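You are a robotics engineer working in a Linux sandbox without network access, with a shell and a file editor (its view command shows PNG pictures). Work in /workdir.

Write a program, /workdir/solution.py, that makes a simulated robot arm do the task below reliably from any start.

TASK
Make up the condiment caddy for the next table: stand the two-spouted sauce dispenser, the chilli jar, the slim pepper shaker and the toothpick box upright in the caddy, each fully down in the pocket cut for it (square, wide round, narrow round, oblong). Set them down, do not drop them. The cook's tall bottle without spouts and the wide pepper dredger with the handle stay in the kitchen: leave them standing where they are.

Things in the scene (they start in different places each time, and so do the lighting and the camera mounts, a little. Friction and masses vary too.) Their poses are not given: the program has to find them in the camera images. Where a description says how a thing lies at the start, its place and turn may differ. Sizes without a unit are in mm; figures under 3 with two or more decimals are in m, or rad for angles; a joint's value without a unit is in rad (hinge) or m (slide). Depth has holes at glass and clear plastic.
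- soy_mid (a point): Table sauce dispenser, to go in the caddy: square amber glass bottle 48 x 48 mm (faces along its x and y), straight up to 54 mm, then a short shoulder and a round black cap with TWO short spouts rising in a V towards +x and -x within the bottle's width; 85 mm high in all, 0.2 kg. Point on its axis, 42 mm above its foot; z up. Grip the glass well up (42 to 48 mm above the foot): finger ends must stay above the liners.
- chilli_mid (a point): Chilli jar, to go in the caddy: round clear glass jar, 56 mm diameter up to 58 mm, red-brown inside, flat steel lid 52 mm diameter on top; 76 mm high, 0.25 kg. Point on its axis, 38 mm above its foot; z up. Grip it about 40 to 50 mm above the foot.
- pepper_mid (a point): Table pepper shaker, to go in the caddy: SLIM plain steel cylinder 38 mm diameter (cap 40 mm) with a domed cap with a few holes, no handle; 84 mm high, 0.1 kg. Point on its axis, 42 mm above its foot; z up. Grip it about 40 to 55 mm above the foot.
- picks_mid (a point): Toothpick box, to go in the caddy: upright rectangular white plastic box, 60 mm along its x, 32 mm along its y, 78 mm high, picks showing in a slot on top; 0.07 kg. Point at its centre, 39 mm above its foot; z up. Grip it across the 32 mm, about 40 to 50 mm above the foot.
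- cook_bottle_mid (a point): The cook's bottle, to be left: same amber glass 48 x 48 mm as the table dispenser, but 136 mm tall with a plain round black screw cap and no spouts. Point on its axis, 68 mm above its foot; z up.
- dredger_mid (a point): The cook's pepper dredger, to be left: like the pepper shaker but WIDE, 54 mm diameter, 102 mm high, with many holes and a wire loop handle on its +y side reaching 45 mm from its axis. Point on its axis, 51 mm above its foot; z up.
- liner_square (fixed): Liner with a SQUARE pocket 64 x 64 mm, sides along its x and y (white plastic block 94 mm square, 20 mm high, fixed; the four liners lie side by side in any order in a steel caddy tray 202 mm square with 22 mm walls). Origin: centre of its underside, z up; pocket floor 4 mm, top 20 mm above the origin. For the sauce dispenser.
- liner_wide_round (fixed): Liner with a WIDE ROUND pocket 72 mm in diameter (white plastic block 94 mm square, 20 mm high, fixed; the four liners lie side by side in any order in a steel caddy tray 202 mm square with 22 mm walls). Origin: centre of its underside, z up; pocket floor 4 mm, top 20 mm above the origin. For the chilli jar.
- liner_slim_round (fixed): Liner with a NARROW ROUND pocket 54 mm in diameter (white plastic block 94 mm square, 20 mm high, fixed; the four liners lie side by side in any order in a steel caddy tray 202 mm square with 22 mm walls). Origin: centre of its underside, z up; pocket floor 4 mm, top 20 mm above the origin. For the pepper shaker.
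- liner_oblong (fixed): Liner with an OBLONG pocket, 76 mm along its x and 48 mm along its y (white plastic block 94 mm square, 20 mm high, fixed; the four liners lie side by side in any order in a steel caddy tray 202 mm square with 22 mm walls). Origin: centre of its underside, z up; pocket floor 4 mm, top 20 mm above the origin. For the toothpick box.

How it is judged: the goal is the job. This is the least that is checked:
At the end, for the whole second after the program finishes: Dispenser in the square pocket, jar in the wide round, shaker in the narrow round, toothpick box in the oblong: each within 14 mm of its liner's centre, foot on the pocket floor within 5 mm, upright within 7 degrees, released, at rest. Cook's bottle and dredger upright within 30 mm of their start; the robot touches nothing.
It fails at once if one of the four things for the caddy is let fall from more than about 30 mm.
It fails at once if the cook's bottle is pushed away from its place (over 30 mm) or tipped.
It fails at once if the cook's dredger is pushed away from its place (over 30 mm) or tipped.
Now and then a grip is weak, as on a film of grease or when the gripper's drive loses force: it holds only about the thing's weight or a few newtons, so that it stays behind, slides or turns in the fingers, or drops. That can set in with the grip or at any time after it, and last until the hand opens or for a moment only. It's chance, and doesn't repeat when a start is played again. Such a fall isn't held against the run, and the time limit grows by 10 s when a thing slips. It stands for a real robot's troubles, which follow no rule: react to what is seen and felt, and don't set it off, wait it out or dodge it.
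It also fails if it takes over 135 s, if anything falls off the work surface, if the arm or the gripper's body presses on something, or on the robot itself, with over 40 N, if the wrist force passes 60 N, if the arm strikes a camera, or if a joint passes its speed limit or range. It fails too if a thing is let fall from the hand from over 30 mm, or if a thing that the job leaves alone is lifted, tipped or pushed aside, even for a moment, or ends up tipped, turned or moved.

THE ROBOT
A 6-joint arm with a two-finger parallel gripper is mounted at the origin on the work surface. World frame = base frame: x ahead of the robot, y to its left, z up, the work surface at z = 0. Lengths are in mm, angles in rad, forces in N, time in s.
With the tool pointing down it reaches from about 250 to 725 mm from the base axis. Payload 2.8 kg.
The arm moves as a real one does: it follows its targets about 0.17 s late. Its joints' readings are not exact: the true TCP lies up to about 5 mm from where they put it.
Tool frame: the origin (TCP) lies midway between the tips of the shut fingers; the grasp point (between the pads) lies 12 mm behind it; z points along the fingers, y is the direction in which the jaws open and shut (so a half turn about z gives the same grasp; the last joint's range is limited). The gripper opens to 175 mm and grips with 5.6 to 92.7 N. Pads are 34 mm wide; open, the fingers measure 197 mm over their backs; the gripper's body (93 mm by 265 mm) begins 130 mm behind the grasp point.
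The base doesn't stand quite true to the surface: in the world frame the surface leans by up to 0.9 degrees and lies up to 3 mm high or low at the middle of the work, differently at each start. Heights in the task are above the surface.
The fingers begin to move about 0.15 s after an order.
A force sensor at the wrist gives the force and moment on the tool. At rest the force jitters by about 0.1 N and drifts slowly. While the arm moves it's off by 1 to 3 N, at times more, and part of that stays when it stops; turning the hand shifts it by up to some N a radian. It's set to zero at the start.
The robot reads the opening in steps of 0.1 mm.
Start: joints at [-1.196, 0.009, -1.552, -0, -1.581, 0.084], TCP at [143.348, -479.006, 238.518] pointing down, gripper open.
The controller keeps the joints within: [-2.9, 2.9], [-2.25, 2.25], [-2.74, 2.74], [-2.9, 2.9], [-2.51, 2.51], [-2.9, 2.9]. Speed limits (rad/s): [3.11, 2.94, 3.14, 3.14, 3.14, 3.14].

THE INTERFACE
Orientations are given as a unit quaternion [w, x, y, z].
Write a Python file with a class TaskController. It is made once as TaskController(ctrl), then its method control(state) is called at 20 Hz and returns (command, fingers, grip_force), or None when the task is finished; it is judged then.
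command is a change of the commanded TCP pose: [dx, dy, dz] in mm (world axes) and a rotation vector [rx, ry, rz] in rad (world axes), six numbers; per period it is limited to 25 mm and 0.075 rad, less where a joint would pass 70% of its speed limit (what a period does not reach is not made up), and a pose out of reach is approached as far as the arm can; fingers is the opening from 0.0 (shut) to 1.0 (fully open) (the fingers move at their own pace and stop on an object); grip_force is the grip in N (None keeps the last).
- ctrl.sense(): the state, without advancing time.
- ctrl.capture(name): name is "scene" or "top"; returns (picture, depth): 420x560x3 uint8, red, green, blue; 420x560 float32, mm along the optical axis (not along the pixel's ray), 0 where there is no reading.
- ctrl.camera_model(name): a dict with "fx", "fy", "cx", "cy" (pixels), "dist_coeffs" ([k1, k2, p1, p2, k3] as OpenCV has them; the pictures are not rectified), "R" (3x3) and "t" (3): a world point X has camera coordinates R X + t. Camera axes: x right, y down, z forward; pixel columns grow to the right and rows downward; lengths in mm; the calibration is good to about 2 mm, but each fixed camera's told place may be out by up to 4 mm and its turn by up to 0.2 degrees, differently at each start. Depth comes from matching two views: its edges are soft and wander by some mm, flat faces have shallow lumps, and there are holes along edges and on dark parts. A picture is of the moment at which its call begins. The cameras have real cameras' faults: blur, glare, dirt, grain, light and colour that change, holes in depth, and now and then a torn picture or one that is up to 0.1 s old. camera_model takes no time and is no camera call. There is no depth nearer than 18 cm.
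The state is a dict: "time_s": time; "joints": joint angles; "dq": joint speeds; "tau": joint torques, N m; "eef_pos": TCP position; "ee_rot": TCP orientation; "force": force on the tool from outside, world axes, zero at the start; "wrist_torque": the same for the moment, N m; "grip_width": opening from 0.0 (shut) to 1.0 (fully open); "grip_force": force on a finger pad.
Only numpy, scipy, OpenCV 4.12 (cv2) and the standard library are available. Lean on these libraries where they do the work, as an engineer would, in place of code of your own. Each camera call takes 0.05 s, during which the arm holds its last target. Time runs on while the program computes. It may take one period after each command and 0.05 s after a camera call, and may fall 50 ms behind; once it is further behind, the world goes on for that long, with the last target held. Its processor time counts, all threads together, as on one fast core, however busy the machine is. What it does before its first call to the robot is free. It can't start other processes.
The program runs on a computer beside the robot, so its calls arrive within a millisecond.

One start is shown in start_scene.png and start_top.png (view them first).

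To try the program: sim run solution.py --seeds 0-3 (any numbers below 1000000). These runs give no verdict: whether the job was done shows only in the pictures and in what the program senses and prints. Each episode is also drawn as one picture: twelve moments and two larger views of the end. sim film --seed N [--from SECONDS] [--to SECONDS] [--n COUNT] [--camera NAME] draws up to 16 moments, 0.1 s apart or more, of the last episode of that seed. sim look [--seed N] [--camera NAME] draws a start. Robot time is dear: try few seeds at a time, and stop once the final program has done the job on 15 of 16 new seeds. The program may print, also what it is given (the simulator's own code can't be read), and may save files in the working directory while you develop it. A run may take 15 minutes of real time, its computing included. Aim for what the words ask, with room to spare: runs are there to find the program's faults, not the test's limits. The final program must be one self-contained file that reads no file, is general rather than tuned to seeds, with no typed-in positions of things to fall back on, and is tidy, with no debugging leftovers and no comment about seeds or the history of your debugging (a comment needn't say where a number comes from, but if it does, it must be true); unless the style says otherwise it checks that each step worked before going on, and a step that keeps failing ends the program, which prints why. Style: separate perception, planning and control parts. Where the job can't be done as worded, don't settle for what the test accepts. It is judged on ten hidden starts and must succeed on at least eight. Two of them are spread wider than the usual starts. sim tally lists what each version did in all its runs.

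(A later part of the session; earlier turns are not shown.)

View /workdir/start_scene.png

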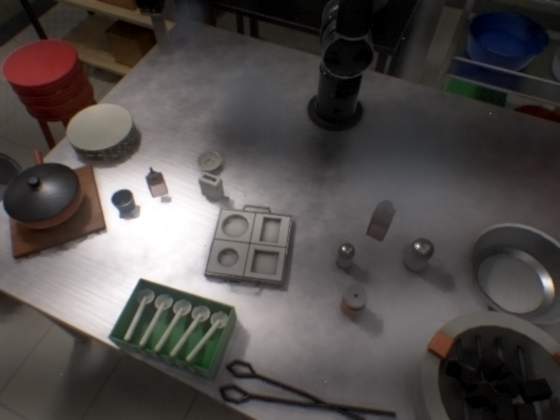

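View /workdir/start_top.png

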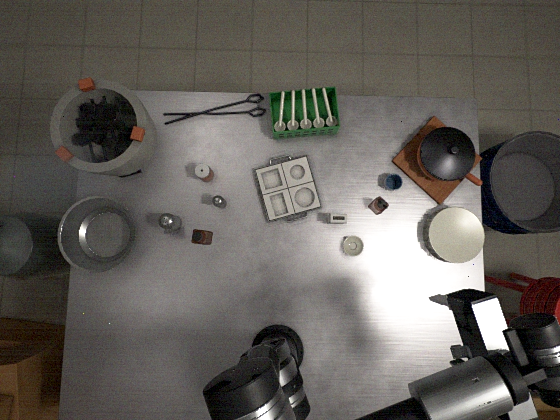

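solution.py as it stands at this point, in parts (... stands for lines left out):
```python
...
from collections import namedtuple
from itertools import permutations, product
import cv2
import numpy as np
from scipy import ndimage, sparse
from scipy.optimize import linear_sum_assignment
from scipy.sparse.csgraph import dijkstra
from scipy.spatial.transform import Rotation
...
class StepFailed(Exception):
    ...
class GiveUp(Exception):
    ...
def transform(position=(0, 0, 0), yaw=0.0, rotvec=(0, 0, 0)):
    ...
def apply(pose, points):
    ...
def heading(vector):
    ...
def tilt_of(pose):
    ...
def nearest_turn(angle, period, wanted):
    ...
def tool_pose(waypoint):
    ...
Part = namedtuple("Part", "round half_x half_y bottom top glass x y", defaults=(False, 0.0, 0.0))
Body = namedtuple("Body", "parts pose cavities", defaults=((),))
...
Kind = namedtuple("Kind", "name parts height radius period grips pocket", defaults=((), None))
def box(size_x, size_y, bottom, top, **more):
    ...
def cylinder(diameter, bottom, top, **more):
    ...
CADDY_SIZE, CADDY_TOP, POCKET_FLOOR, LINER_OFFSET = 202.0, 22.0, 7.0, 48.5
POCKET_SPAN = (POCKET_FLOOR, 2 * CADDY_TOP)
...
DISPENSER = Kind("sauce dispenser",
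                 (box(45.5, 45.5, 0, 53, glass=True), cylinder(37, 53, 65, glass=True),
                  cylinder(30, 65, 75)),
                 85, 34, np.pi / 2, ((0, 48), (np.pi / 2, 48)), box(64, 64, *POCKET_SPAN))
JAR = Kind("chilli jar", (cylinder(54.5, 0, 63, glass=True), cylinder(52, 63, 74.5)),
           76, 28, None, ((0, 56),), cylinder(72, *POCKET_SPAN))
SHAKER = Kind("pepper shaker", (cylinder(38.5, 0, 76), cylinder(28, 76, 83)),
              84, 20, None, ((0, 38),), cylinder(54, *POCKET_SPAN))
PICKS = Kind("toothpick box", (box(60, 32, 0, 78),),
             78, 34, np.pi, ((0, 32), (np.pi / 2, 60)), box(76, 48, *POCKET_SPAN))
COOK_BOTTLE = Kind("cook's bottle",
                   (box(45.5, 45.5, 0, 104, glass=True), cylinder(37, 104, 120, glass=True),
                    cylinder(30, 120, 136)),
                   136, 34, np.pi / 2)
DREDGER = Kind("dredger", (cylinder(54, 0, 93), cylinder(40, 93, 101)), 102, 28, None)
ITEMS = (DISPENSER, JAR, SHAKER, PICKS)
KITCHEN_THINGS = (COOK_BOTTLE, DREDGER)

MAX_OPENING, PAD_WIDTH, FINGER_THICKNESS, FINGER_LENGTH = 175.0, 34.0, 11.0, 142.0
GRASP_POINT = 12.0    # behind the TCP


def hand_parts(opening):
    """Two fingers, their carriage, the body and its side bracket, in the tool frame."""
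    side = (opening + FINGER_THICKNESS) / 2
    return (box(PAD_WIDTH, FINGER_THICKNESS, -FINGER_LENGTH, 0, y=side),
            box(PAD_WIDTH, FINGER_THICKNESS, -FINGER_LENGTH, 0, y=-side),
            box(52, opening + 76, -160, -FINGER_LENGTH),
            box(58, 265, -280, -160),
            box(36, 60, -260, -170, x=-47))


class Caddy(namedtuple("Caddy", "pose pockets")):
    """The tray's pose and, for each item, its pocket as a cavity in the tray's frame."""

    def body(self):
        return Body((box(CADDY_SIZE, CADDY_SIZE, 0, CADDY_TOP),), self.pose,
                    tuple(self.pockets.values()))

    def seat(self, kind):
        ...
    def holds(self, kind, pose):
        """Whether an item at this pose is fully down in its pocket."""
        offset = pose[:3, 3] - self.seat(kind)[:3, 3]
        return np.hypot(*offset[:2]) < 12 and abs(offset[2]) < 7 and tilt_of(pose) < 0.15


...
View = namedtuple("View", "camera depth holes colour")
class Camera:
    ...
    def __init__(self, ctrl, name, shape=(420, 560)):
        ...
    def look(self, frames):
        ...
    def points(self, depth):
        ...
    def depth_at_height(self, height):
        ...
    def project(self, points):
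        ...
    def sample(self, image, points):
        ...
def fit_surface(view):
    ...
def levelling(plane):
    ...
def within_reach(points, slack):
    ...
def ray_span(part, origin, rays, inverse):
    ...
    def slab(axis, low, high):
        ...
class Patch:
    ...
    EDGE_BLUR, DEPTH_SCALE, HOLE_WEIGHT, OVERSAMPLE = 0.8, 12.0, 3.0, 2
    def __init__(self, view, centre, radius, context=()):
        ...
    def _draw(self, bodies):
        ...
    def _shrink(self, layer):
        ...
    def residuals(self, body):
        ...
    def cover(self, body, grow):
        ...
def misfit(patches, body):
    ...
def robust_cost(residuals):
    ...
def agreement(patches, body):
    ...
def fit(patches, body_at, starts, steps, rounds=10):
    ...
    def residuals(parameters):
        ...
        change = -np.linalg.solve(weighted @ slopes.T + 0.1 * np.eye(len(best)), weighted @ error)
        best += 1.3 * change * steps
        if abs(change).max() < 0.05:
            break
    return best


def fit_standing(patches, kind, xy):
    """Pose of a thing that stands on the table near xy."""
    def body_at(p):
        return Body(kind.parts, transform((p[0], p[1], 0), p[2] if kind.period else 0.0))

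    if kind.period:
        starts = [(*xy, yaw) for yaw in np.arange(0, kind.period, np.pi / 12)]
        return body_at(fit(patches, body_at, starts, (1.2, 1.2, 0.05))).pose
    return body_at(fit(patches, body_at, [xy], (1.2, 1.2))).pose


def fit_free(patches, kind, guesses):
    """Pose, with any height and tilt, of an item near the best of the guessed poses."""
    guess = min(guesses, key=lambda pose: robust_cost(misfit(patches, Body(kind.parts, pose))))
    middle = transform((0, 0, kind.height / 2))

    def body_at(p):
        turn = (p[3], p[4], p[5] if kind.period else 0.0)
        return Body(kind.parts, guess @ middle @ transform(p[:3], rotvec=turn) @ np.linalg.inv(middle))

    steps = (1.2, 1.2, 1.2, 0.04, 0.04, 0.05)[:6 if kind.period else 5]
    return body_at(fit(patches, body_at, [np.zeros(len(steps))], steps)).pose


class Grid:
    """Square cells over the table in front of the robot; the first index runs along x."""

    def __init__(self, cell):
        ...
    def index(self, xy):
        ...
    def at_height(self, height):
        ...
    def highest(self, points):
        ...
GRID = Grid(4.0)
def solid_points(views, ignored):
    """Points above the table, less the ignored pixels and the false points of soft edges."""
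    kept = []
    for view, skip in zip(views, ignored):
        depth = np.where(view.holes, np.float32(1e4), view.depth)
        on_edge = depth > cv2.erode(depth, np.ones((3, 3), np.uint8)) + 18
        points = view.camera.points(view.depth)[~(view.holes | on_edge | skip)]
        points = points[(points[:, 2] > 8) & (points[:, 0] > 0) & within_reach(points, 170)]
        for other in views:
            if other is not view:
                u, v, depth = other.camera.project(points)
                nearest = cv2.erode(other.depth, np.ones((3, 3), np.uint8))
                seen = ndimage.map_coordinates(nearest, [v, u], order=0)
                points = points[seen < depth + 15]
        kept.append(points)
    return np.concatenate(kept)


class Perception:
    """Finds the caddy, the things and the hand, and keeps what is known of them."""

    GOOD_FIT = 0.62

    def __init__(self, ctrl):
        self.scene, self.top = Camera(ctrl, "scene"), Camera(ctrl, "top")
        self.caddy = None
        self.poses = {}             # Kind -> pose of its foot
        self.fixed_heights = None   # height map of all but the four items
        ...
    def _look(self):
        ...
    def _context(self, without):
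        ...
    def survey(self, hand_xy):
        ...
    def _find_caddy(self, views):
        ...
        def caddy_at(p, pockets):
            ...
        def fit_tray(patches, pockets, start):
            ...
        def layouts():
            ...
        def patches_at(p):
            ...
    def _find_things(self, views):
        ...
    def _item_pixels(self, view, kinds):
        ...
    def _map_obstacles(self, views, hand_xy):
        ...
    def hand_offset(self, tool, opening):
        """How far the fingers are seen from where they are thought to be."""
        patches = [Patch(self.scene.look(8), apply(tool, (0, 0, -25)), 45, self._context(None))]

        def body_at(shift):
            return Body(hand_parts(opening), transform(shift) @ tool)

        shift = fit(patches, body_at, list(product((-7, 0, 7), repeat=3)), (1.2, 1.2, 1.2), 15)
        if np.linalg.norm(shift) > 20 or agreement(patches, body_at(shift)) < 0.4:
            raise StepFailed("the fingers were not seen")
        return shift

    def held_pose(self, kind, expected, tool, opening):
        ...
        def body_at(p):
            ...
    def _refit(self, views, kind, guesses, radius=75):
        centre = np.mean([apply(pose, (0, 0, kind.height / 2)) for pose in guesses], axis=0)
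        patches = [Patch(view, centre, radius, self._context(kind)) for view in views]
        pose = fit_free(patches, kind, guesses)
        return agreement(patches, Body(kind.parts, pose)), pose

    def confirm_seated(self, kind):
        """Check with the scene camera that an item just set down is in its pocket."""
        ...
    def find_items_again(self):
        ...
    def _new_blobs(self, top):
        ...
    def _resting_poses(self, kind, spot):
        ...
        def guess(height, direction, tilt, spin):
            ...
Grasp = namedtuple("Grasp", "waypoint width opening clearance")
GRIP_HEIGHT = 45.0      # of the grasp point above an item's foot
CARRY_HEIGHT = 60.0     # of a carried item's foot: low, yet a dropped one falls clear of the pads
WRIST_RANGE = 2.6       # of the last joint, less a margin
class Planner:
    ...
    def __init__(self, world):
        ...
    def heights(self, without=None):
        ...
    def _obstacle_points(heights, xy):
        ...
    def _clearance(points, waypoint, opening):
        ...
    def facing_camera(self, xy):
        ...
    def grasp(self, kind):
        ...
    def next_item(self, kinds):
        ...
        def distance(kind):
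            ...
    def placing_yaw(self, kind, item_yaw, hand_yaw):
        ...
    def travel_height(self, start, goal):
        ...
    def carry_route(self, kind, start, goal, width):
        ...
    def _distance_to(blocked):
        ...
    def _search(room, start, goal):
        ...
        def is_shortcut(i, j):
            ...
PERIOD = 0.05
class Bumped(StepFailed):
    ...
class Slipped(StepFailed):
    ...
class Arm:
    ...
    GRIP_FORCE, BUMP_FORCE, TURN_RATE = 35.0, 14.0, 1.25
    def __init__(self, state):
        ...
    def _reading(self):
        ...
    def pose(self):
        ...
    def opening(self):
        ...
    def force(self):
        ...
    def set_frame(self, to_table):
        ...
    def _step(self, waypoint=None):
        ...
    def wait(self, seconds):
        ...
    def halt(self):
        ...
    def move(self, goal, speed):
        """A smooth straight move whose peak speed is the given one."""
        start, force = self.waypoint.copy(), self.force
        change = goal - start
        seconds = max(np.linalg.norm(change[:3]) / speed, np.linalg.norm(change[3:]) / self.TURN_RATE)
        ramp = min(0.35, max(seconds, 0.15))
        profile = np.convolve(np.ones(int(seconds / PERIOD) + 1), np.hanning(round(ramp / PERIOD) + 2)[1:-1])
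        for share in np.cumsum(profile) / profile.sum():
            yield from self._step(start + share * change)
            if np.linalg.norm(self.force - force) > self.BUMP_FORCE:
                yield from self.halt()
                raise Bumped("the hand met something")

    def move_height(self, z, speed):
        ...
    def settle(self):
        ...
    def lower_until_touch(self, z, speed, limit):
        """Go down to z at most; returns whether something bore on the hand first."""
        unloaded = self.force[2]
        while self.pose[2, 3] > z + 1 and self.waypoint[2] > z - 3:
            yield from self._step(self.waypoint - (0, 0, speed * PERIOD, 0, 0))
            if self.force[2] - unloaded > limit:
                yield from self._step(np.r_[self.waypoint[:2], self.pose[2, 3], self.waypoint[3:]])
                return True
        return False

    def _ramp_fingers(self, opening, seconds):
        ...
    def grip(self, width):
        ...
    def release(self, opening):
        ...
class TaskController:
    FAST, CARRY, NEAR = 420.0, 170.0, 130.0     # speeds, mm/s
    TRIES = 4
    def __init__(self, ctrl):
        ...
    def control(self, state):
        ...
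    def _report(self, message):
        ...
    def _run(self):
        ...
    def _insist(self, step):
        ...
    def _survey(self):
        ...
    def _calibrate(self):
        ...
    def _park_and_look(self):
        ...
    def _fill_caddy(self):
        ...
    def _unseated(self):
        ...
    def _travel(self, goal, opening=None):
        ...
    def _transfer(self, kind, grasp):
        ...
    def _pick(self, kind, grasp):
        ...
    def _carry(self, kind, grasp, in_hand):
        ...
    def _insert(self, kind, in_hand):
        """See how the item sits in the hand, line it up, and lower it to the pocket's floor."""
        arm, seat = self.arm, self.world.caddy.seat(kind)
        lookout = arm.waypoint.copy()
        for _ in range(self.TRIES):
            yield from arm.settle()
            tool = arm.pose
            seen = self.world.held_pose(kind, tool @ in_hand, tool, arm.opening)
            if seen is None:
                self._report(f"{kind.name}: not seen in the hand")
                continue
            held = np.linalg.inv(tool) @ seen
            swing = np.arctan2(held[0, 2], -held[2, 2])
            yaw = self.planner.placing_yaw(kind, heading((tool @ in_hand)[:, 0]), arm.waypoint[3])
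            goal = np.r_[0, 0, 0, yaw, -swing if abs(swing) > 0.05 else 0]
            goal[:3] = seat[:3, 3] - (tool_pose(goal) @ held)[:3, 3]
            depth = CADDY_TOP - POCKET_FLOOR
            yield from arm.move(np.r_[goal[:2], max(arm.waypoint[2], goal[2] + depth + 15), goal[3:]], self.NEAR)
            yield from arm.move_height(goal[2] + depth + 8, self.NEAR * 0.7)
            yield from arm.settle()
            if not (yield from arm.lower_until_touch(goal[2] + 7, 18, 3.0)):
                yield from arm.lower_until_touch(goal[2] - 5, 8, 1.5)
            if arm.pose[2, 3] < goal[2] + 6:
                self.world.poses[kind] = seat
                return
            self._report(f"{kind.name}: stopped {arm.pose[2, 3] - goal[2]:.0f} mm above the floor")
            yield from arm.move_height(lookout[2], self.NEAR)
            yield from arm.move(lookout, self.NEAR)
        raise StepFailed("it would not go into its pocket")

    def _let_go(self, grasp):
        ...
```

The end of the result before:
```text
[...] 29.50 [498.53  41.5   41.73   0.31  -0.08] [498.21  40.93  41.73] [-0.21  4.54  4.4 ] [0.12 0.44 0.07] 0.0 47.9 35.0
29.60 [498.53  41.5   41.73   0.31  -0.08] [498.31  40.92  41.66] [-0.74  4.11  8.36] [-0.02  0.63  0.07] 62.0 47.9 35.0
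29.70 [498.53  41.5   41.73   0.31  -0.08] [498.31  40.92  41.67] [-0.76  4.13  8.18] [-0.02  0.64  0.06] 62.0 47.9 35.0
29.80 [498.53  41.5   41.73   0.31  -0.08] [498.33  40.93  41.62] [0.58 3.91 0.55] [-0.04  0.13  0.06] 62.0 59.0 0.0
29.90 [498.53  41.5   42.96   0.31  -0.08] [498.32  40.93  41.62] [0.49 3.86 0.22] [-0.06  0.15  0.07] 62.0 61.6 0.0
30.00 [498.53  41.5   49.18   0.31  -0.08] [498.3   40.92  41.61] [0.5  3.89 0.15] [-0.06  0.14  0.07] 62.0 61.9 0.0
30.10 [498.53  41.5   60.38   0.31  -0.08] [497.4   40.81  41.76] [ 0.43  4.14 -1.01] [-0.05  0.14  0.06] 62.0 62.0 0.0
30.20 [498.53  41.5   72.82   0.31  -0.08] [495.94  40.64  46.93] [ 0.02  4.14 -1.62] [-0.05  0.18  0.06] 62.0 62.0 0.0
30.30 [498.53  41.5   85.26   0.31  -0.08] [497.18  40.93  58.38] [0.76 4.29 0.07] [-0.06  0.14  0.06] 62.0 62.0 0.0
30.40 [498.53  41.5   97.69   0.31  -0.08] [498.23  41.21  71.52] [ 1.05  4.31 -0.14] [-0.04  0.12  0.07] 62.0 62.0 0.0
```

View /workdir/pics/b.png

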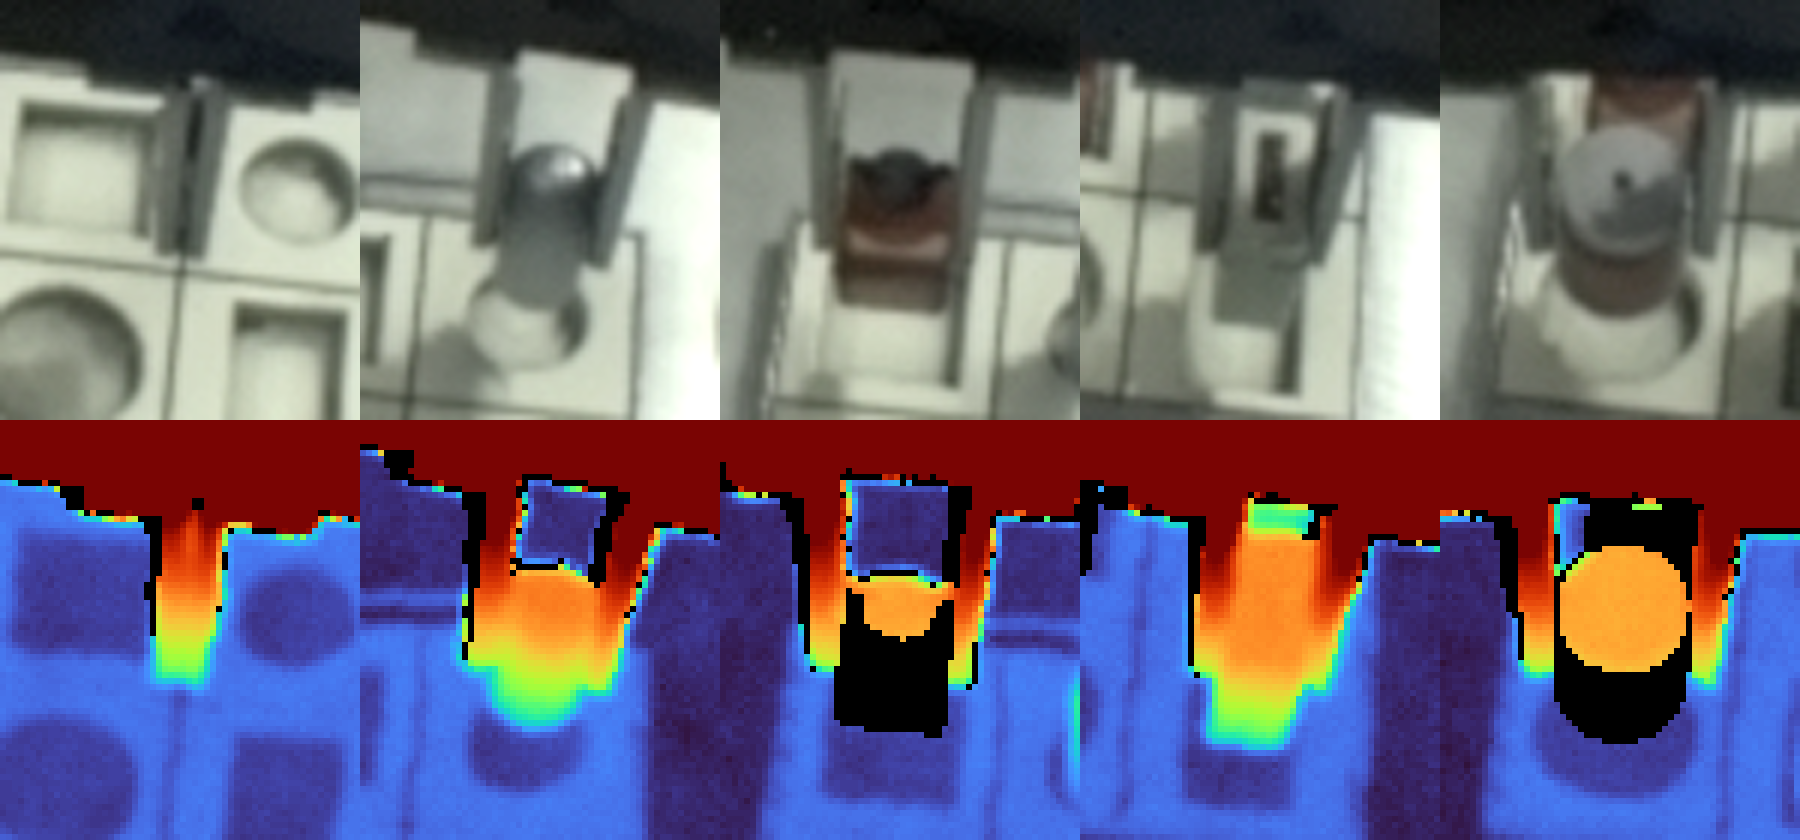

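```bash
cd /workdir; cat > replay.py <<'E'
import pickle,sys,numpy as np,cv2,solution as S
np.set_printoptions(precision=2,suppress=True,linewidth=200)
def load(f):
    d=pickle.load(open(f,'rb'))
    class F:
        def camera_model(s,n): return d['models'][n]
    w=S.Perception(F()); ts=np.array([l[0]['time_s'] for l in d['log']])
    V=[(t,S.View(w.scene if n=='scene' else w.top,D,H,I),d['log'][abs(ts-t).argmin()][0]) for t,n,D,H,I in d['views']]
    w._look=lambda:[V[0][1],V[1][1]]; w.survey(np.array([143.,-479]))
    return d,w,V
def tool(d,st):
    a=S.Arm(st); a.to_table=d['to_table']; return a.pose
def show(p,b):
    r=p.residuals(b); return np.vstack([cv2.resize(cv2.applyColorMap(np.uint8(np.clip(128+x*100,0,255)),cv2.COLORMAP_JET),(360,360),interpolation=0) for x in r])
if __name__=='__main__':
  rows=[]
  for f in sys.argv[1:]:
    d,w,V=load(f); out=[]
    for t,v,st in V[2:]:
        if st['eef_pos'][2]>120: continue
        T=tool(d,st); op=st['grip_width']*175
        if op<5:
            p=S.Patch(v,S.apply(T,(0,0,-25)),45,[w.caddy.body()]); out.append(show(p,S.Body(S.hand_parts(op),T))); continue
        k=min(S.ITEMS,key=lambda k:abs(k.grips[0][1]-op))
        e=T@S.transform((0,0,32),0,(np.pi,0,0))
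        ps=[S.Patch(v,S.apply(e,(0,0,25)),80,w._context(k)+[S.Body(S.hand_parts(op),T)])]
        b=lambda p:S.Body(k.parts,T@S.transform(p)@np.linalg.inv(T)@e)
        x=S.fit(ps,b,[(0,0,0)],(1.2,1.2,1.2)); print(k.name,x); out.append(show(ps[0],b(x)))
        w.poses[k]=w.caddy.seat(k)
    rows.append(np.hstack(out))
  cv2.imwrite('pics/b.png',np.vstack(rows))
E
python3 replay.py data/run_27489.pkl data/run_13870.pkl
```

View /workdir/pics/b.png

```text
pepper shaker [-1.34  0.05  2.58]
sauce dispenser [-3.48  0.32  2.34]
toothpick box [-1.48 -0.5  -0.42]
chilli jar [-0.79 -0.    1.89]
toothpick box [-3.02  1.49  2.72]
sauce dispenser [-1.55 -0.66  2.12]
pepper shaker [-1.71 -0.26  1.56]
chilli jar [ 0.25 -0.36  1.13]
```

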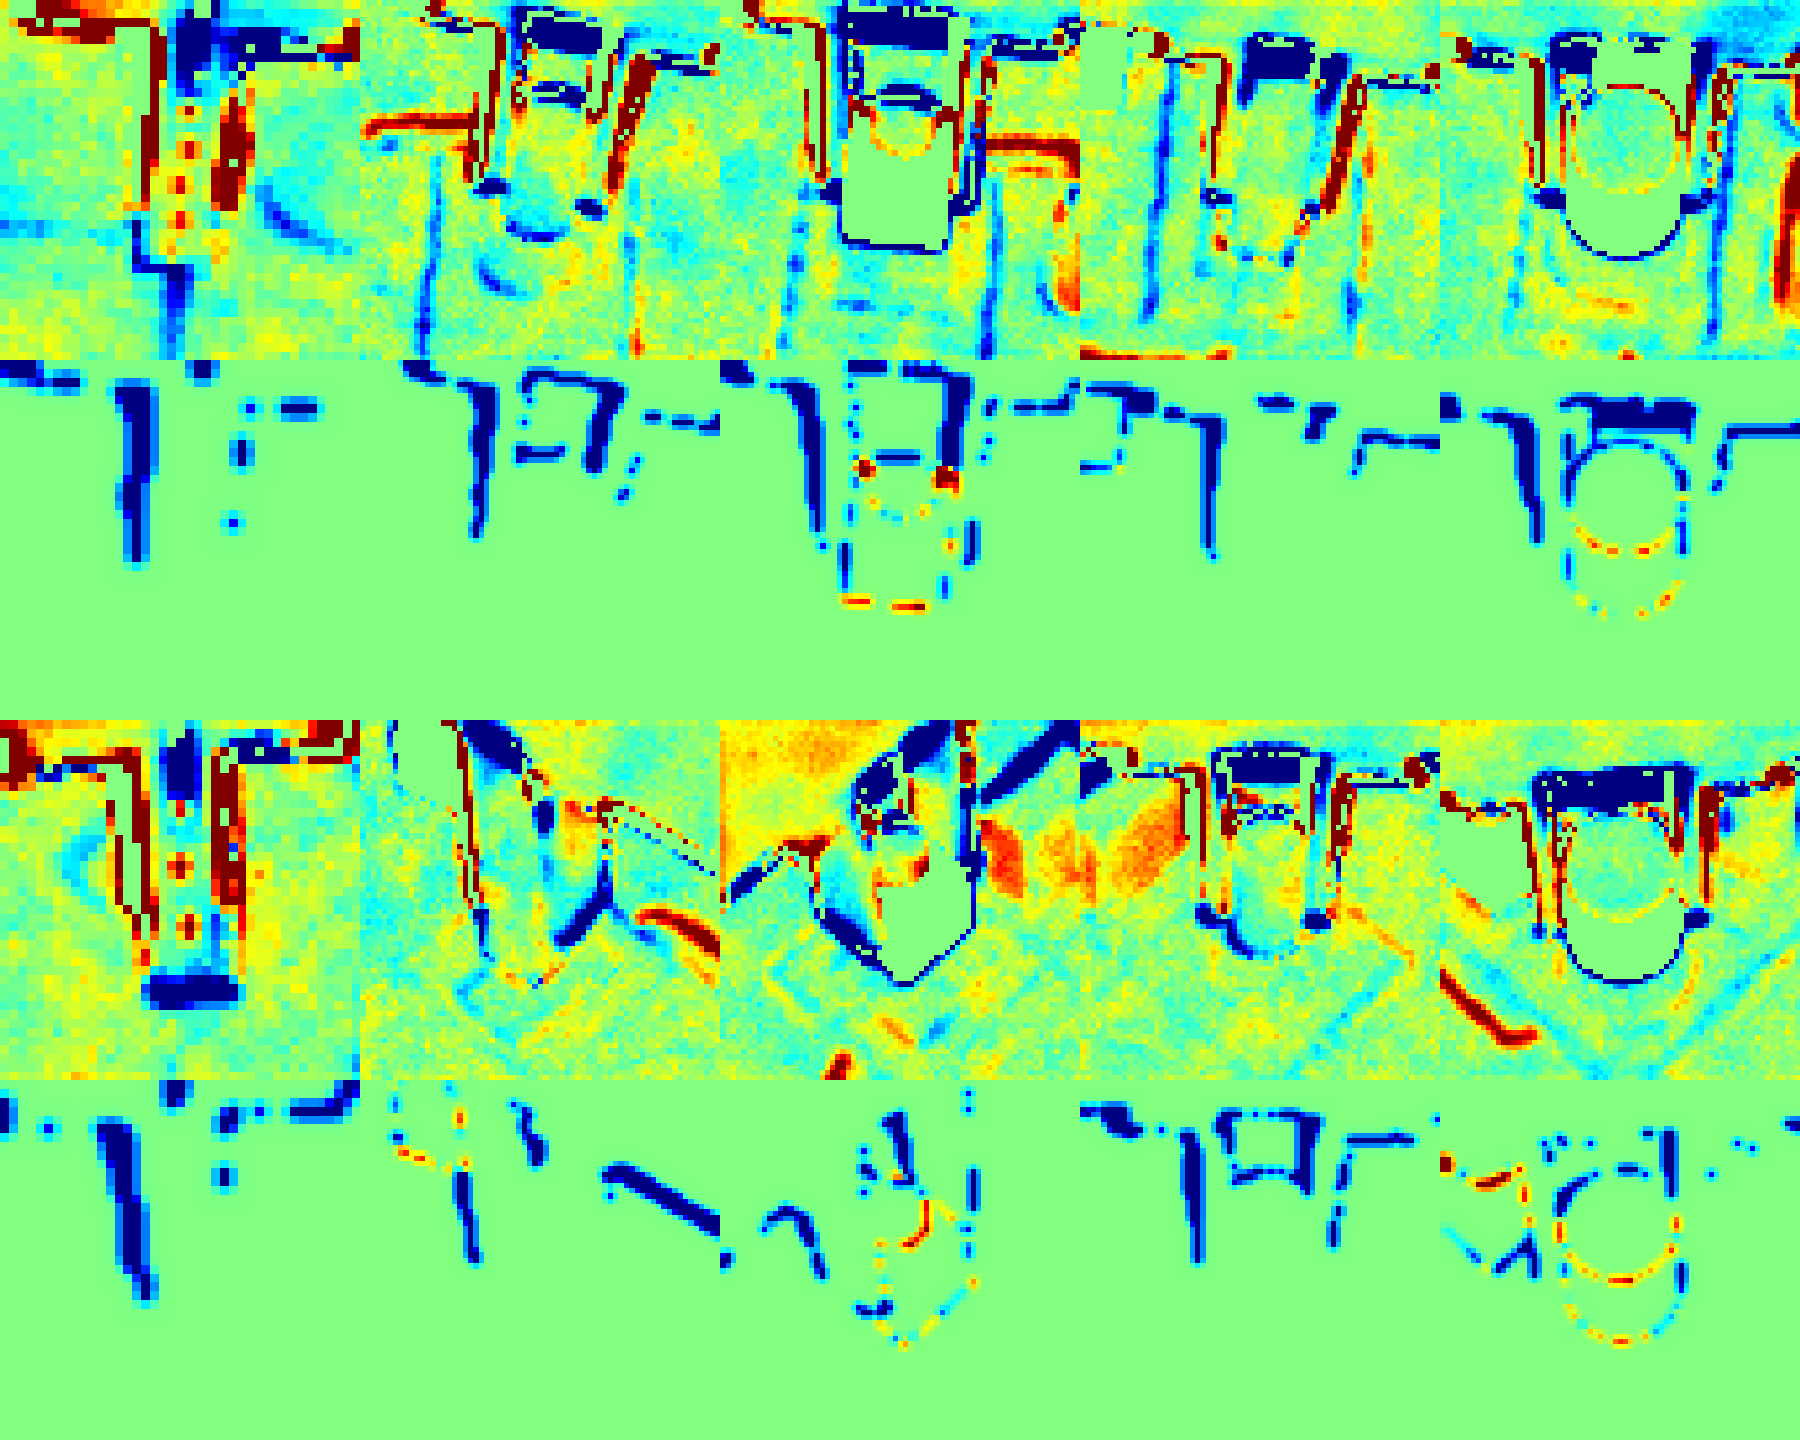

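```bash
cd /workdir; cat > touchtail.py <<'E'
_Dev=TaskController
class TaskController(_Dev):
    def _fill_caddy(s):
        arm=s.arm; w=s.world
        def probe(d):
            yield from arm.wait(.3); f0=arm.force; p0=arm.waypoint.copy()
            for i in range(200):
                yield from arm._step(arm.waypoint+np.r_[d*8*PERIOD,0,0])
                if -(arm.force-f0)@d>2.5: break
            p=arm.pose[:3,3]; yield from arm.move(p0,60); return p
        arm.fingers=60; yield from arm.wait(.7); w.scene.look(8); arm.fingers=0; yield from arm.wait(.6)
        seat=w.caddy.seat(DISPENSER); yaw=heading(seat[:,0])
        yield from arm.move(np.r_[seat[:2,3],50,yaw,0],150); yield from arm.move_height(30,100); yield from arm.settle()
        p=yield from probe(np.array([0,0,-1.])); z=p[2]; print('floor at',z)
        yield from arm.move_height(z+6,60); r=[]
        for ax,h in ((0,10),(1,14)):
            e=[]
            for sg in (1,-1):
                yield from arm.move(np.r_[seat[:2,3]+sg*(h-4)*seat[:2,ax],z+6,yaw,0],60)
                p=yield from probe(sg*seat[:3,ax]); e.append((p-seat[:3,3])@seat[:3,ax])
            print('axis',ax,e); r.append(np.mean(e))
        err=np.r_[seat[:2,:2]@r,z-POCKET_FLOOR]; print('error',err)
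        s.log[0][0]['err']=err
        yield from arm.move(np.r_[seat[:2,3],z+6,yaw,0],60); yield from arm.move_height(60,100)
E
cat solution.py devtail.py touchtail.py > dev.py; sim run dev.py --seeds 0-2
```

```text
seed 0: ran (26.86 s, 1.21 s of it while the program computed)
  peaks (forces smoothed over 0.04 s; joint_speed as a share of its limit): {'wrist_N': 10.8, 'joint_speed': 0.34}
  printed:
       hand offset [ 2.13 -2.17 -1.1 ] agree 0.64
    floor at 0.9257501599279365
    axis 0 [np.float64(14.957715315418417), np.float64(-15.393776275601423)]
    axis 1 [np.float64(20.225935539142995), np.float64(-21.590388228668658)]
    error [-0.43 -0.57 -6.07]
    [ 25.6 s] done: all four items are seen seated in their pockets
    data/run_13870.pkl
seed 1: ran (14.4 s, 1.15 s of it while the program computed)
  peaks (forces smoothed over 0.04 s; joint_speed as a share of its limit): {'wrist_N': 15.28, 'joint_speed': 0.34}
  printed:
       hand offset [ 4.2  -0.59 -8.69] agree 0.69
    [ 13.1 s] giving up: the hand met something
    data/run_27489.pkl
seed 2: ran (26.55 s, 1.1 s of it while the program computed)
  peaks (forces smoothed over 0.04 s; joint_speed as a share of its limit): {'wrist_N': 14.89, 'joint_speed': 0.42}
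  printed:
       hand offset [0.52 1.73 0.53] agree 0.59
    floor at 1.7488939175558864
    axis 0 [np.float64(15.577820684915427), np.float64(-14.738107290928568)]
    axis 1 [np.float64(20.723486571999693), np.float64(-21.02227012912873)]
    error [ 0.36 -0.26 -5.25]
    [ 25.2 s] done: all four items are seen seated in their pockets
    data/run_17829.pkl
seed 0 drawn, picture: /workdir/pics/film_10_0.png
seed 1 drawn, picture: /workdir/pics/film_10_1.png
seed 2 drawn, picture: /workdir/pics/film_10_2.png
3 run
```

```bash
cd /workdir; cat > t3.py <<'E'
from replay import *
P=[]
for f in ('data/run_13870.pkl','data/run_17829.pkl'):
    d,w,V=load(f); err=d['log'][0][0]['err']
    for t,v,st in V[2:4]:
        T=S.transform(-err)@tool(d,st); op=st['grip_width']*175
        P.append((S.Patch(v,S.apply(T,(0,0,-60)),110,[w.caddy.body()]),T,op,v,w))
def parts(op,p):
    r=[S.box(2*p[0],265,-280,-p[1])]
    for s in (1,-1):
        r+=[S.box(p[2],p[3],-40,p[4],y=s*(op+p[3])/2),S.box(p[5],p[6],-90,-40,y=s*(op+p[6])/2),S.box(p[7],p[8],-160,-90,y=s*(op+p[8])/2),S.box(p[9],p[10],-160,-p[11],y=s*(op+p[10])/2)]
    return r
from scipy.optimize import minimize
x=np.array([29,160,34,11,0,34,12,34,14,52,38,142.])
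c=lambda p:sum(S.robust_cost(pa.residuals(S.Body(parts(op,p),T))[0]) for pa,T,op,*_ in P)
best=c(x)
for st in (4,2,2,1,1):
    for i in range(len(x)):
        for sg in (1,-1):
            while True:
                y=x.copy(); y[i]+=sg*st; cy=c(y)
                if cy<best: x,best=y,cy
                else: break
print(x,best)
cv2.imwrite('pics/b.png',np.hstack([show(pa,S.Body(parts(op,x),T)) for pa,T,op,*_ in P]))
for pa,T,op,v,w in P:
    ps=[S.Patch(v,S.apply(T,(0,0,-10)),30+op/2,[w.caddy.body()])]
    b=lambda s:S.Body(parts(op,x),S.transform(s)@T)
    s=S.fit(ps,b,list(S.product((-7,0,7),repeat=3)),(1.2,1.2,1.2),15); print(op,s,S.agreement(ps,b(s)))
E
python3 t3.py
```

View /workdir/pics/b.png

```text
[ 28. 158.  31.  12.  -2.  32.  13.  28.  14.  58.  42. 142.] 5347.6694
0.4081399336915514 [ 0.39 -0.79 -1.55] 0.8064516129032258
59.996570252658046 [ 1.86 -0.21  1.43] 0.6729191090269636
0.4081399336915514 [0.45 0.33 2.53] 0.7827715355805244
59.996570252658046 [-1.36 -1.1  -2.85] 0.6728499156829679
```

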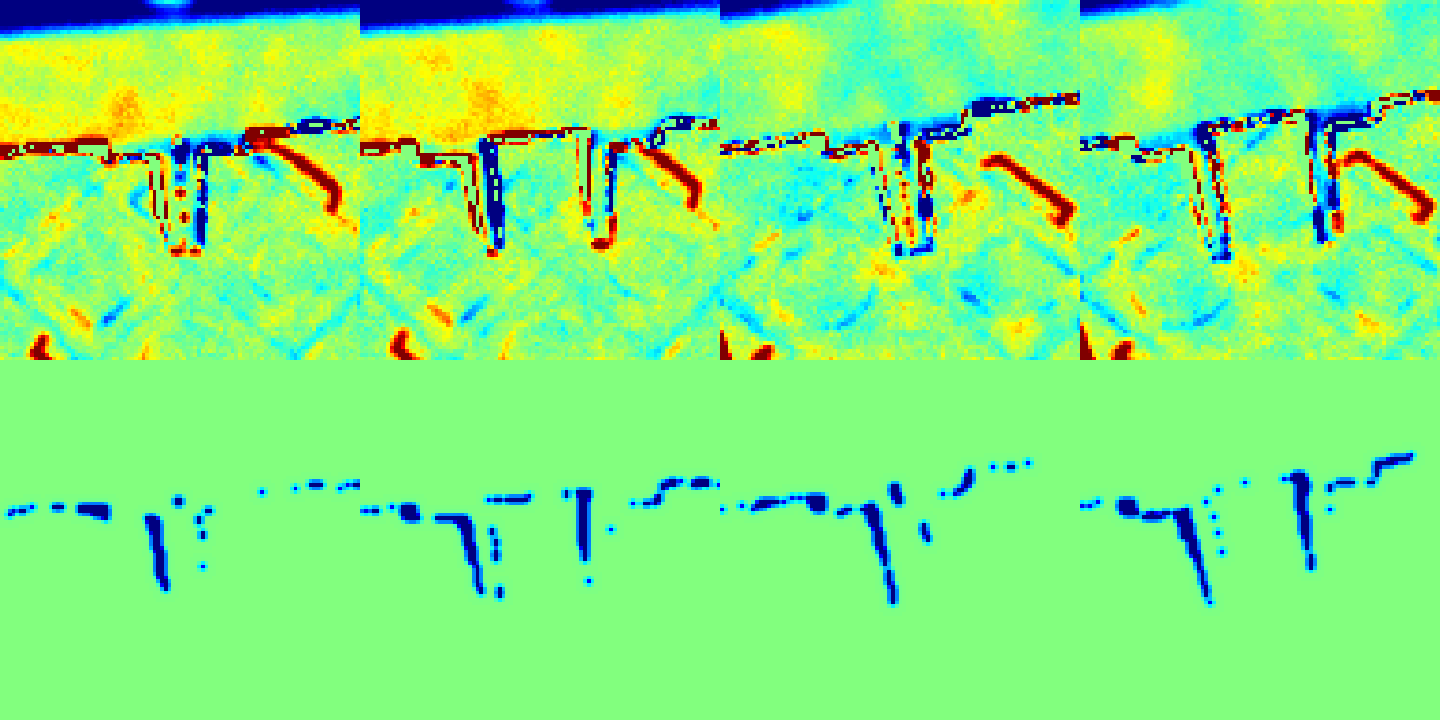

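```bash
cd /workdir; python3 - <<'E'
s=open('solution.py').read()
def rep(a,b):
    global s
    assert s.count(a)==1,a
    s=s.replace(a,b)
rep(s[s.index('MAX_OPENING, PAD'):s.index('class Caddy(')],'''MAX_OPENING, PAD_WIDTH, FINGER_THICKNESS, FINGER_LENGTH = 175.0, 33.0, 13.0, 142.0
GRASP_POINT = 12.0    # behind the TCP


def hand_parts(opening):
    """The body, its side bracket, and two fingers on their carriages, in the tool frame."""
    parts = [box(56, 265, -280, -158), box(38, 60, -260, -170, x=-47)]
    for side in (1, -1):
        parts.append(box(PAD_WIDTH, FINGER_THICKNESS, -FINGER_LENGTH, -1,
                         y=side * (opening + FINGER_THICKNESS) / 2))
        parts.append(box(56, 42, -158, -FINGER_LENGTH, y=side * (opening + 42) / 2))
    return parts


''')
rep("apply(tool, (0, 0, -25)), 45, self","apply(tool, (0, 0, -55)), 85, self")
rep('''        def body_at(p):
            return Body(kind.parts, pads @ transform(p[:3], rotvec=(0, p[3], 0)) @ in_pads)

        starts = [(0, 0, slide, swing) for slide in range(0, 41, 8) for swing in (0, -0.25, 0.25)]
        body = body_at(fit(patches, body_at, starts, (1.2, 1.2, 1.2, 0.04)))
        return body.pose if agreement(patches, body) > 0.45 else None
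''','''        def body_at(shift, swing=0.0):
            return Body(kind.parts, pads @ transform(shift, rotvec=(0, swing, 0)) @ in_pads)

        starts = [(0, 0, slide, swing) for slide in range(0, 41, 8)
                  for swing in (0, -0.25, 0.25, -0.5, 0.5)]
        *shift, swing = fit(patches, lambda p: body_at(p[:3], p[3]), starts, (1.2, 1.2, 1.2, 0.04))
        if abs(swing) < self.TILT_NOISE:
            shift, swing = fit(patches, body_at, [shift], (1.2, 1.2, 1.2)), 0.0
        body = body_at(shift, swing)
        return body.pose if agreement(patches, body) > self.GOOD_FIT else None
''')
rep("    GOOD_FIT = 0.62\n","    GOOD_FIT = 0.72     # agreement: right models reach about 0.9, wrong ones 0.3 to 0.7\n    TILT_NOISE = 0.13   # a fitted tilt below this is taken for none\n")
rep('''            if np.linalg.norm(self.force - force) > self.BUMP_FORCE:''','''            if (np.linalg.norm(self.force - force) > self.BUMP_FORCE
                    and np.linalg.norm(self.force) > np.linalg.norm(force)):''')
rep('''                yield from self._step(np.r_[self.waypoint[:2], self.pose[2, 3], self.waypoint[3:]])
''','''                yield from self._step(np.r_[self.waypoint[:2], self.pose[2, 3] + 0.3, self.waypoint[3:]])
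''')
rep("-swing if abs(swing) > 0.05 else 0]","-swing]")
rep('''        pose = fit_free(patches, kind, guesses)
''','''        pose = fit_free(patches, kind, guesses)
        level = min((0, POCKET_FLOOR, CADDY_TOP), key=lambda z: abs(z - pose[2, 3] - 1.5))
        if tilt_of(pose) < self.TILT_NOISE and abs(level - pose[2, 3]) < 7:
            pose = fit_standing(patches, kind, pose[:2, 3], level)
''')
rep('''def fit_standing(patches, kind, xy):
    """Pose of a thing that stands on the table near xy."""''','''def fit_standing(patches, kind, xy, level=0.0):
    """Pose of a thing that stands near xy with its foot at the given level."""''')
rep("transform((p[0], p[1], 0), p[2] if kind.period","transform((p[0], p[1], level), p[2] if kind.period")
rep("abs(offset[2]) < 7 and tilt_of(pose) < 0.15","offset[2] < 5 and tilt_of(pose) < 0.1")
open('solution.py','w').write(s)
E
cat > t4.py <<'E'
from replay import *
for f in ('data/run_13870.pkl','data/run_17829.pkl'):
    d,w,V=load(f); err=d['log'][0][0]['err']; w.poses={}
    for t,v,st in V[2:4]:
        T=S.transform(-err)@tool(d,st); op=st['grip_width']*175
        w.scene.look=lambda n:v
        for e in ([0,0,0],[8,-8,6],[-5,9,-9]): print(op,w.hand_offset(S.transform(e)@T,op)+e)
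E
python3 t4.py; cat solution.py devtail.py > dev.py; sim run dev.py --seeds 2-7
```

```text
0.4081399336915514 [ 1.34 -0.19  0.02]
0.4081399336915514 [ 1.35 -0.33 -0.37]
0.4081399336915514 [ 1.13 -0.28 -0.75]
59.996570252658046 [ 1.66 -0.19  0.53]
59.996570252658046 [ 1.73 -0.56  0.06]
59.996570252658046 [ 1.6  -0.31  0.25]
0.4081399336915514 [-0.41 -0.14 -0.77]
0.4081399336915514 [-0.34 -0.25 -0.97]
0.4081399336915514 [-0.54 -0.1  -0.91]
59.996570252658046 [-0.42 -0.36 -0.59]
59.996570252658046 [-0.37 -0.45 -0.79]
59.996570252658046 [-0.57 -0.51 -0.96]
seed 2: ran (66.41 s, 2.01 s of it while the program computed)
  peaks (forces smoothed over 0.04 s; joint_speed as a share of its limit): {'wrist_N': 10.64, 'joint_speed': 0.45}
  printed:
       hand offset [-0.41  1.91  5.19] agree 0.85
       held [-2.08  1.98 37.27] swing -0.000 agree 0.92 w 31.8
       touch True at 43.6 (limit z 39.3)
       seated [4.47 2.11 0.  ] tilt 0.00 agree 0.99
    [ 17.9 s] toothpick box: in its pocket
       held [-4.17  0.07 36.85] swing 0.000 agree 0.89 w 55.2
       touch True at 40.6 (limit z 38.9)
       seated [3.08 2.31 0.  ] tilt 0.00 agree 0.98
    [ 31.9 s] chilli jar: in its pocket
       held [-3.47 -1.16 38.2 ] swing -0.000 agree 0.90 w 47.9
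       touch True at 41.9 (limit z 40.2)
       seated [2.53 2.81 0.  ] tilt 0.00 agree 0.97
    [ 48.0 s] sauce dispenser: in its pocket
       held [-0.8   0.47 39.98] swing 0.000 agree 0.94 w 38.2
       touch True at 48.1 (limit z 42.0)
       seated [0.76 0.99 0.  ] tilt 0.00 agree 0.99
    [ 61.4 s] pepper shaker: in its pocket
       again [('sau', [2.8, 3.2, 0.0], 0.0), ('chi', [2.7, 2.0, 0.0], 0.0), ('pep', [0.4, 1.0, 0.0], 0.0), ('too', [3.3, 1.5, 0.0], 0.0)]
    [ 64.1 s] done: all four items are seen seated in their pockets
    data/run_17829.pkl
seed 3: ran (61.8 s, 2.1 s of it while the program computed)
  peaks (forces smoothed over 0.04 s; joint_speed as a share of its limit): {'wrist_N': 14.14, 'joint_speed': 0.34}
  printed:
       hand offset [ 1.81 -1.23  4.49] agree 0.87
       held [ 0.31  0.56 32.77] swing 0.000 agree 0.91 w 55.4
       touch True at 39.8 (limit z 34.8)
       seated [2.24 0.19 0.  ] tilt 0.00 agree 0.98
    [ 18.6 s] chilli jar: in its pocket
       held [-3.36  0.07 30.75] swing -0.000 agree 0.90 w 31.8
       touch True at 38.4 (limit z 32.8)
       seated [2.5  0.08 0.  ] tilt 0.00 agree 0.94
    [ 31.1 s] toothpick box: in its pocket
       held [ 1.59  0.74 31.93] swing -0.000 agree 0.92 w 47.9
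       touch True at 38.9 (limit z 33.9)
       seated [ 1.53 -0.85  0.  ] tilt 0.00 agree 0.96
    [ 42.9 s] sauce dispenser: in its pocket
       held [ 0.94  0.46 31.32] swing 0.000 agree 0.94 w 37.8
       touch True at 38.1 (limit z 33.3)
       seated [-0.89  1.01  0.  ] tilt 0.00 agree 0.96
    [ 56.8 s] pepper shaker: in its pocket
       again [('sau', [0.8, -1.0, 0.0], 0.0), ('chi', [1.9, 0.2, 0.0], 0.0), ('pep', [-1.6, 0.1, 0.0], 0.0), ('too', [2.7, -0.6, 0.0], 0.0)]
    [ 59.5 s] done: all four items are seen seated in their pockets
    data/run_19233.pkl
seed 4: ran (65.66 s, 1.71 s of it while the program computed)
  peaks (forces smoothed over 0.04 s; joint_speed as a share of its limit): {'wrist_N': 7.36, 'joint_speed': 0.5}
  printed:
       hand offset [-0.63 -0.59  4.18] agree 0.88
       held [-2.03  0.04 32.54] swing -0.000 agree 0.89 w 55.5
       touch True at 39.5 (limit z 34.5)
       seated [1.09 0.77 0.  ] tilt 0.00 agree 0.96
    [ 19.6 s] chilli jar: in its pocket
       held [ 0.85 -0.42 29.44] swing -0.000 agree 0.91 w 37.8
       touch True at 38.5 (limit z 31.4)
       seated [-0.47  1.01  0.  ] tilt 0.00 agree 0.98
    [ 31.3 s] pepper shaker: in its pocket
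       held [-2.1  -1.59 33.44] swing 0.000 agree 0.93 w 47.9
       touch True at 39.2 (limit z 35.4)
       seated [1.23 1.71 0.  ] tilt 0.00 agree 0.94
    [ 45.2 s] sauce dispenser: in its pocket
       held [-1.33  0.85 32.6 ] swing -0.000 agree 0.92 w 32.0
       touch True at 38.5 (limit z 34.6)
       seated [ 1.3 -0.4 -7. ] tilt 0.00 agree 0.96
    [ 60.1 s] toothpick box: in its pocket
       again [('sau', [1.1, 1.7, 0.0], 0.0), ('chi', [1.0, 0.7, 0.0], 0.0), ('pep', [-0.2, 0.9, 0.0], 0.0), ('too', [2.6, 0.2, 0.0], 0.0)]
    [ 63.2 s] done: all four items are seen seated in their pockets
    data/run_5371.pkl
seed 5: ran (62.91 s, 1.61 s of it while the program computed)
  peaks (forces smoothed over 0.04 s; joint_speed as a share of its limit): {'wrist_N': 9.58, 'joint_speed': 0.65}
  printed:
       hand offset [ 4.09 -3.06  1.67] agree 0.89
       held [ 1.2   0.83 32.04] swing 0.000 agree 0.92 w 37.8
       touch True at 40.9 (limit z 34.0)
       seated [1.3  0.47 0.  ] tilt 0.00 agree 0.99
    [ 16.7 s] pepper shaker: in its pocket
       held [-0.62 -0.39 34.29] swing -0.000 agree 0.88 w 55.2
       touch True at 40.4 (limit z 36.3)
       seated [ 1.06 -0.84  0.  ] tilt 0.00 agree 0.97
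    [ 28.4 s] chilli jar: in its pocket
       held [ 0.06 -0.32 32.9 ] swing -0.000 agree 0.90 w 31.8
       touch True at 40.9 (limit z 34.9)
       seated [1.67 0.21 0.  ] tilt 0.00 agree 0.96
    [ 42.2 s] toothpick box: in its pocket
       held [-2.67  0.55 33.81] swing -0.000 agree 0.88 w 47.9
       touch True at 39.9 (limit z 35.8)
       seated [1.87 0.18 0.  ] tilt 0.00 agree 0.97
    [ 57.4 s] sauce dispenser: in its pocket
       again [('sau', [1.8, -0.1, 0.0], 0.0), ('chi', [0.9, -0.8, 0.0], 0.0), ('pep', [-0.2, 0.3, 0.0], 0.0), ('too', [1.0, -0.3, 0.0], 0.0)]
    [ 60.6 s] done: all four items are seen seated in their pockets
    data/run_15221.pkl
seed 6: ran (74.19 s, 2.49 s of it while the program computed)
  peaks (forces smoothed over 0.04 s; joint_speed as a share of its limit): {'wrist_N': 10.88, 'joint_speed': 0.34}
  printed:
       hand offset [ 2.06 -4.03  1.59] agree 0.90
    [ 11.9 s] toothpick box: it slipped in the fingers
       again [('sau', [-27.4, 219.8, -7.0], 0.0), ('chi', [-167.8, 305.0, -7.0], 0.0), ('pep', [-0.7, -269.1, -7.0], 0.0), ('too', [-115.7, -403.9, -7.0], 0.0)]
       held [-2.45 -0.38 30.41] swing -0.000 agree 0.93 w 31.8
       touch True at 40.3 (limit z 32.4)
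       seated [1.35 1.04 0.  ] tilt 0.00 agree 0.98
    [ 28.8 s] toothpick box: in its pocket
       held [ 0.37 -0.08 34.56] swing -0.000 agree 0.92 w 37.8
       touch True at 40.4 (limit z 36.6)
       seated [0.77 1.36 0.  ] tilt 0.00 agree 0.96
    [ 41.1 s] pepper shaker: in its pocket
       held [-4.03 -0.68 31.93] swing -0.000 agree 0.87 w 55.2
       touch True at 39.8 (limit z 33.9)
       seated [0.41 0.89 0.  ] tilt 0.00 agree 0.99
    [ 56.7 s] chilli jar: in its pocket
       held [-0.34 -1.06 33.43] swing 0.000 agree 0.89 w 47.9
       touch True at 40.4 (limit z 35.4)
       seated [0.59 0.01 0.  ] tilt 0.00 agree 0.96
    [ 68.9 s] sauce dispenser: in its pocket
       again [('sau', [0.5, 0.1, 0.0], 0.0), ('chi', [0.2, 0.4, 0.0], 0.0), ('pep', [-0.1, 1.3, 0.0], 0.0), ('too', [1.5, 1.0, 0.0], 0.0)]
    [ 71.9 s] done: all four items are seen seated in their pockets
    data/run_26683.pkl
seed 7: ran (8.83 s, 4.13 s of it while the program computed)
  peaks (forces smoothed over 0.04 s; joint_speed as a share of its limit): {'wrist_N': 0.1, 'joint_speed': 0.0}
  printed:
    [  0.1 s] not found: pepper shaker
    [  1.8 s] not found: pepper shaker
    [  3.7 s] not found: pepper shaker
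    [  5.8 s] not found: pepper shaker
    [  5.8 s] giving up: not found: pepper shaker (4 tries)
    data/run_3497.pkl
seed 2 drawn, picture: /workdir/pics/film_16_2.png
seed 3 drawn, picture: /workdir/pics/film_16_3.png
seed 4 drawn, picture: /workdir/pics/film_16_4.png
seed 5 drawn, picture: /workdir/pics/film_16_5.png
seed 6 drawn, picture: /workdir/pics/film_16_6.png
seed 7 drawn, picture: /workdir/pics/film_16_7.png
6 run
```

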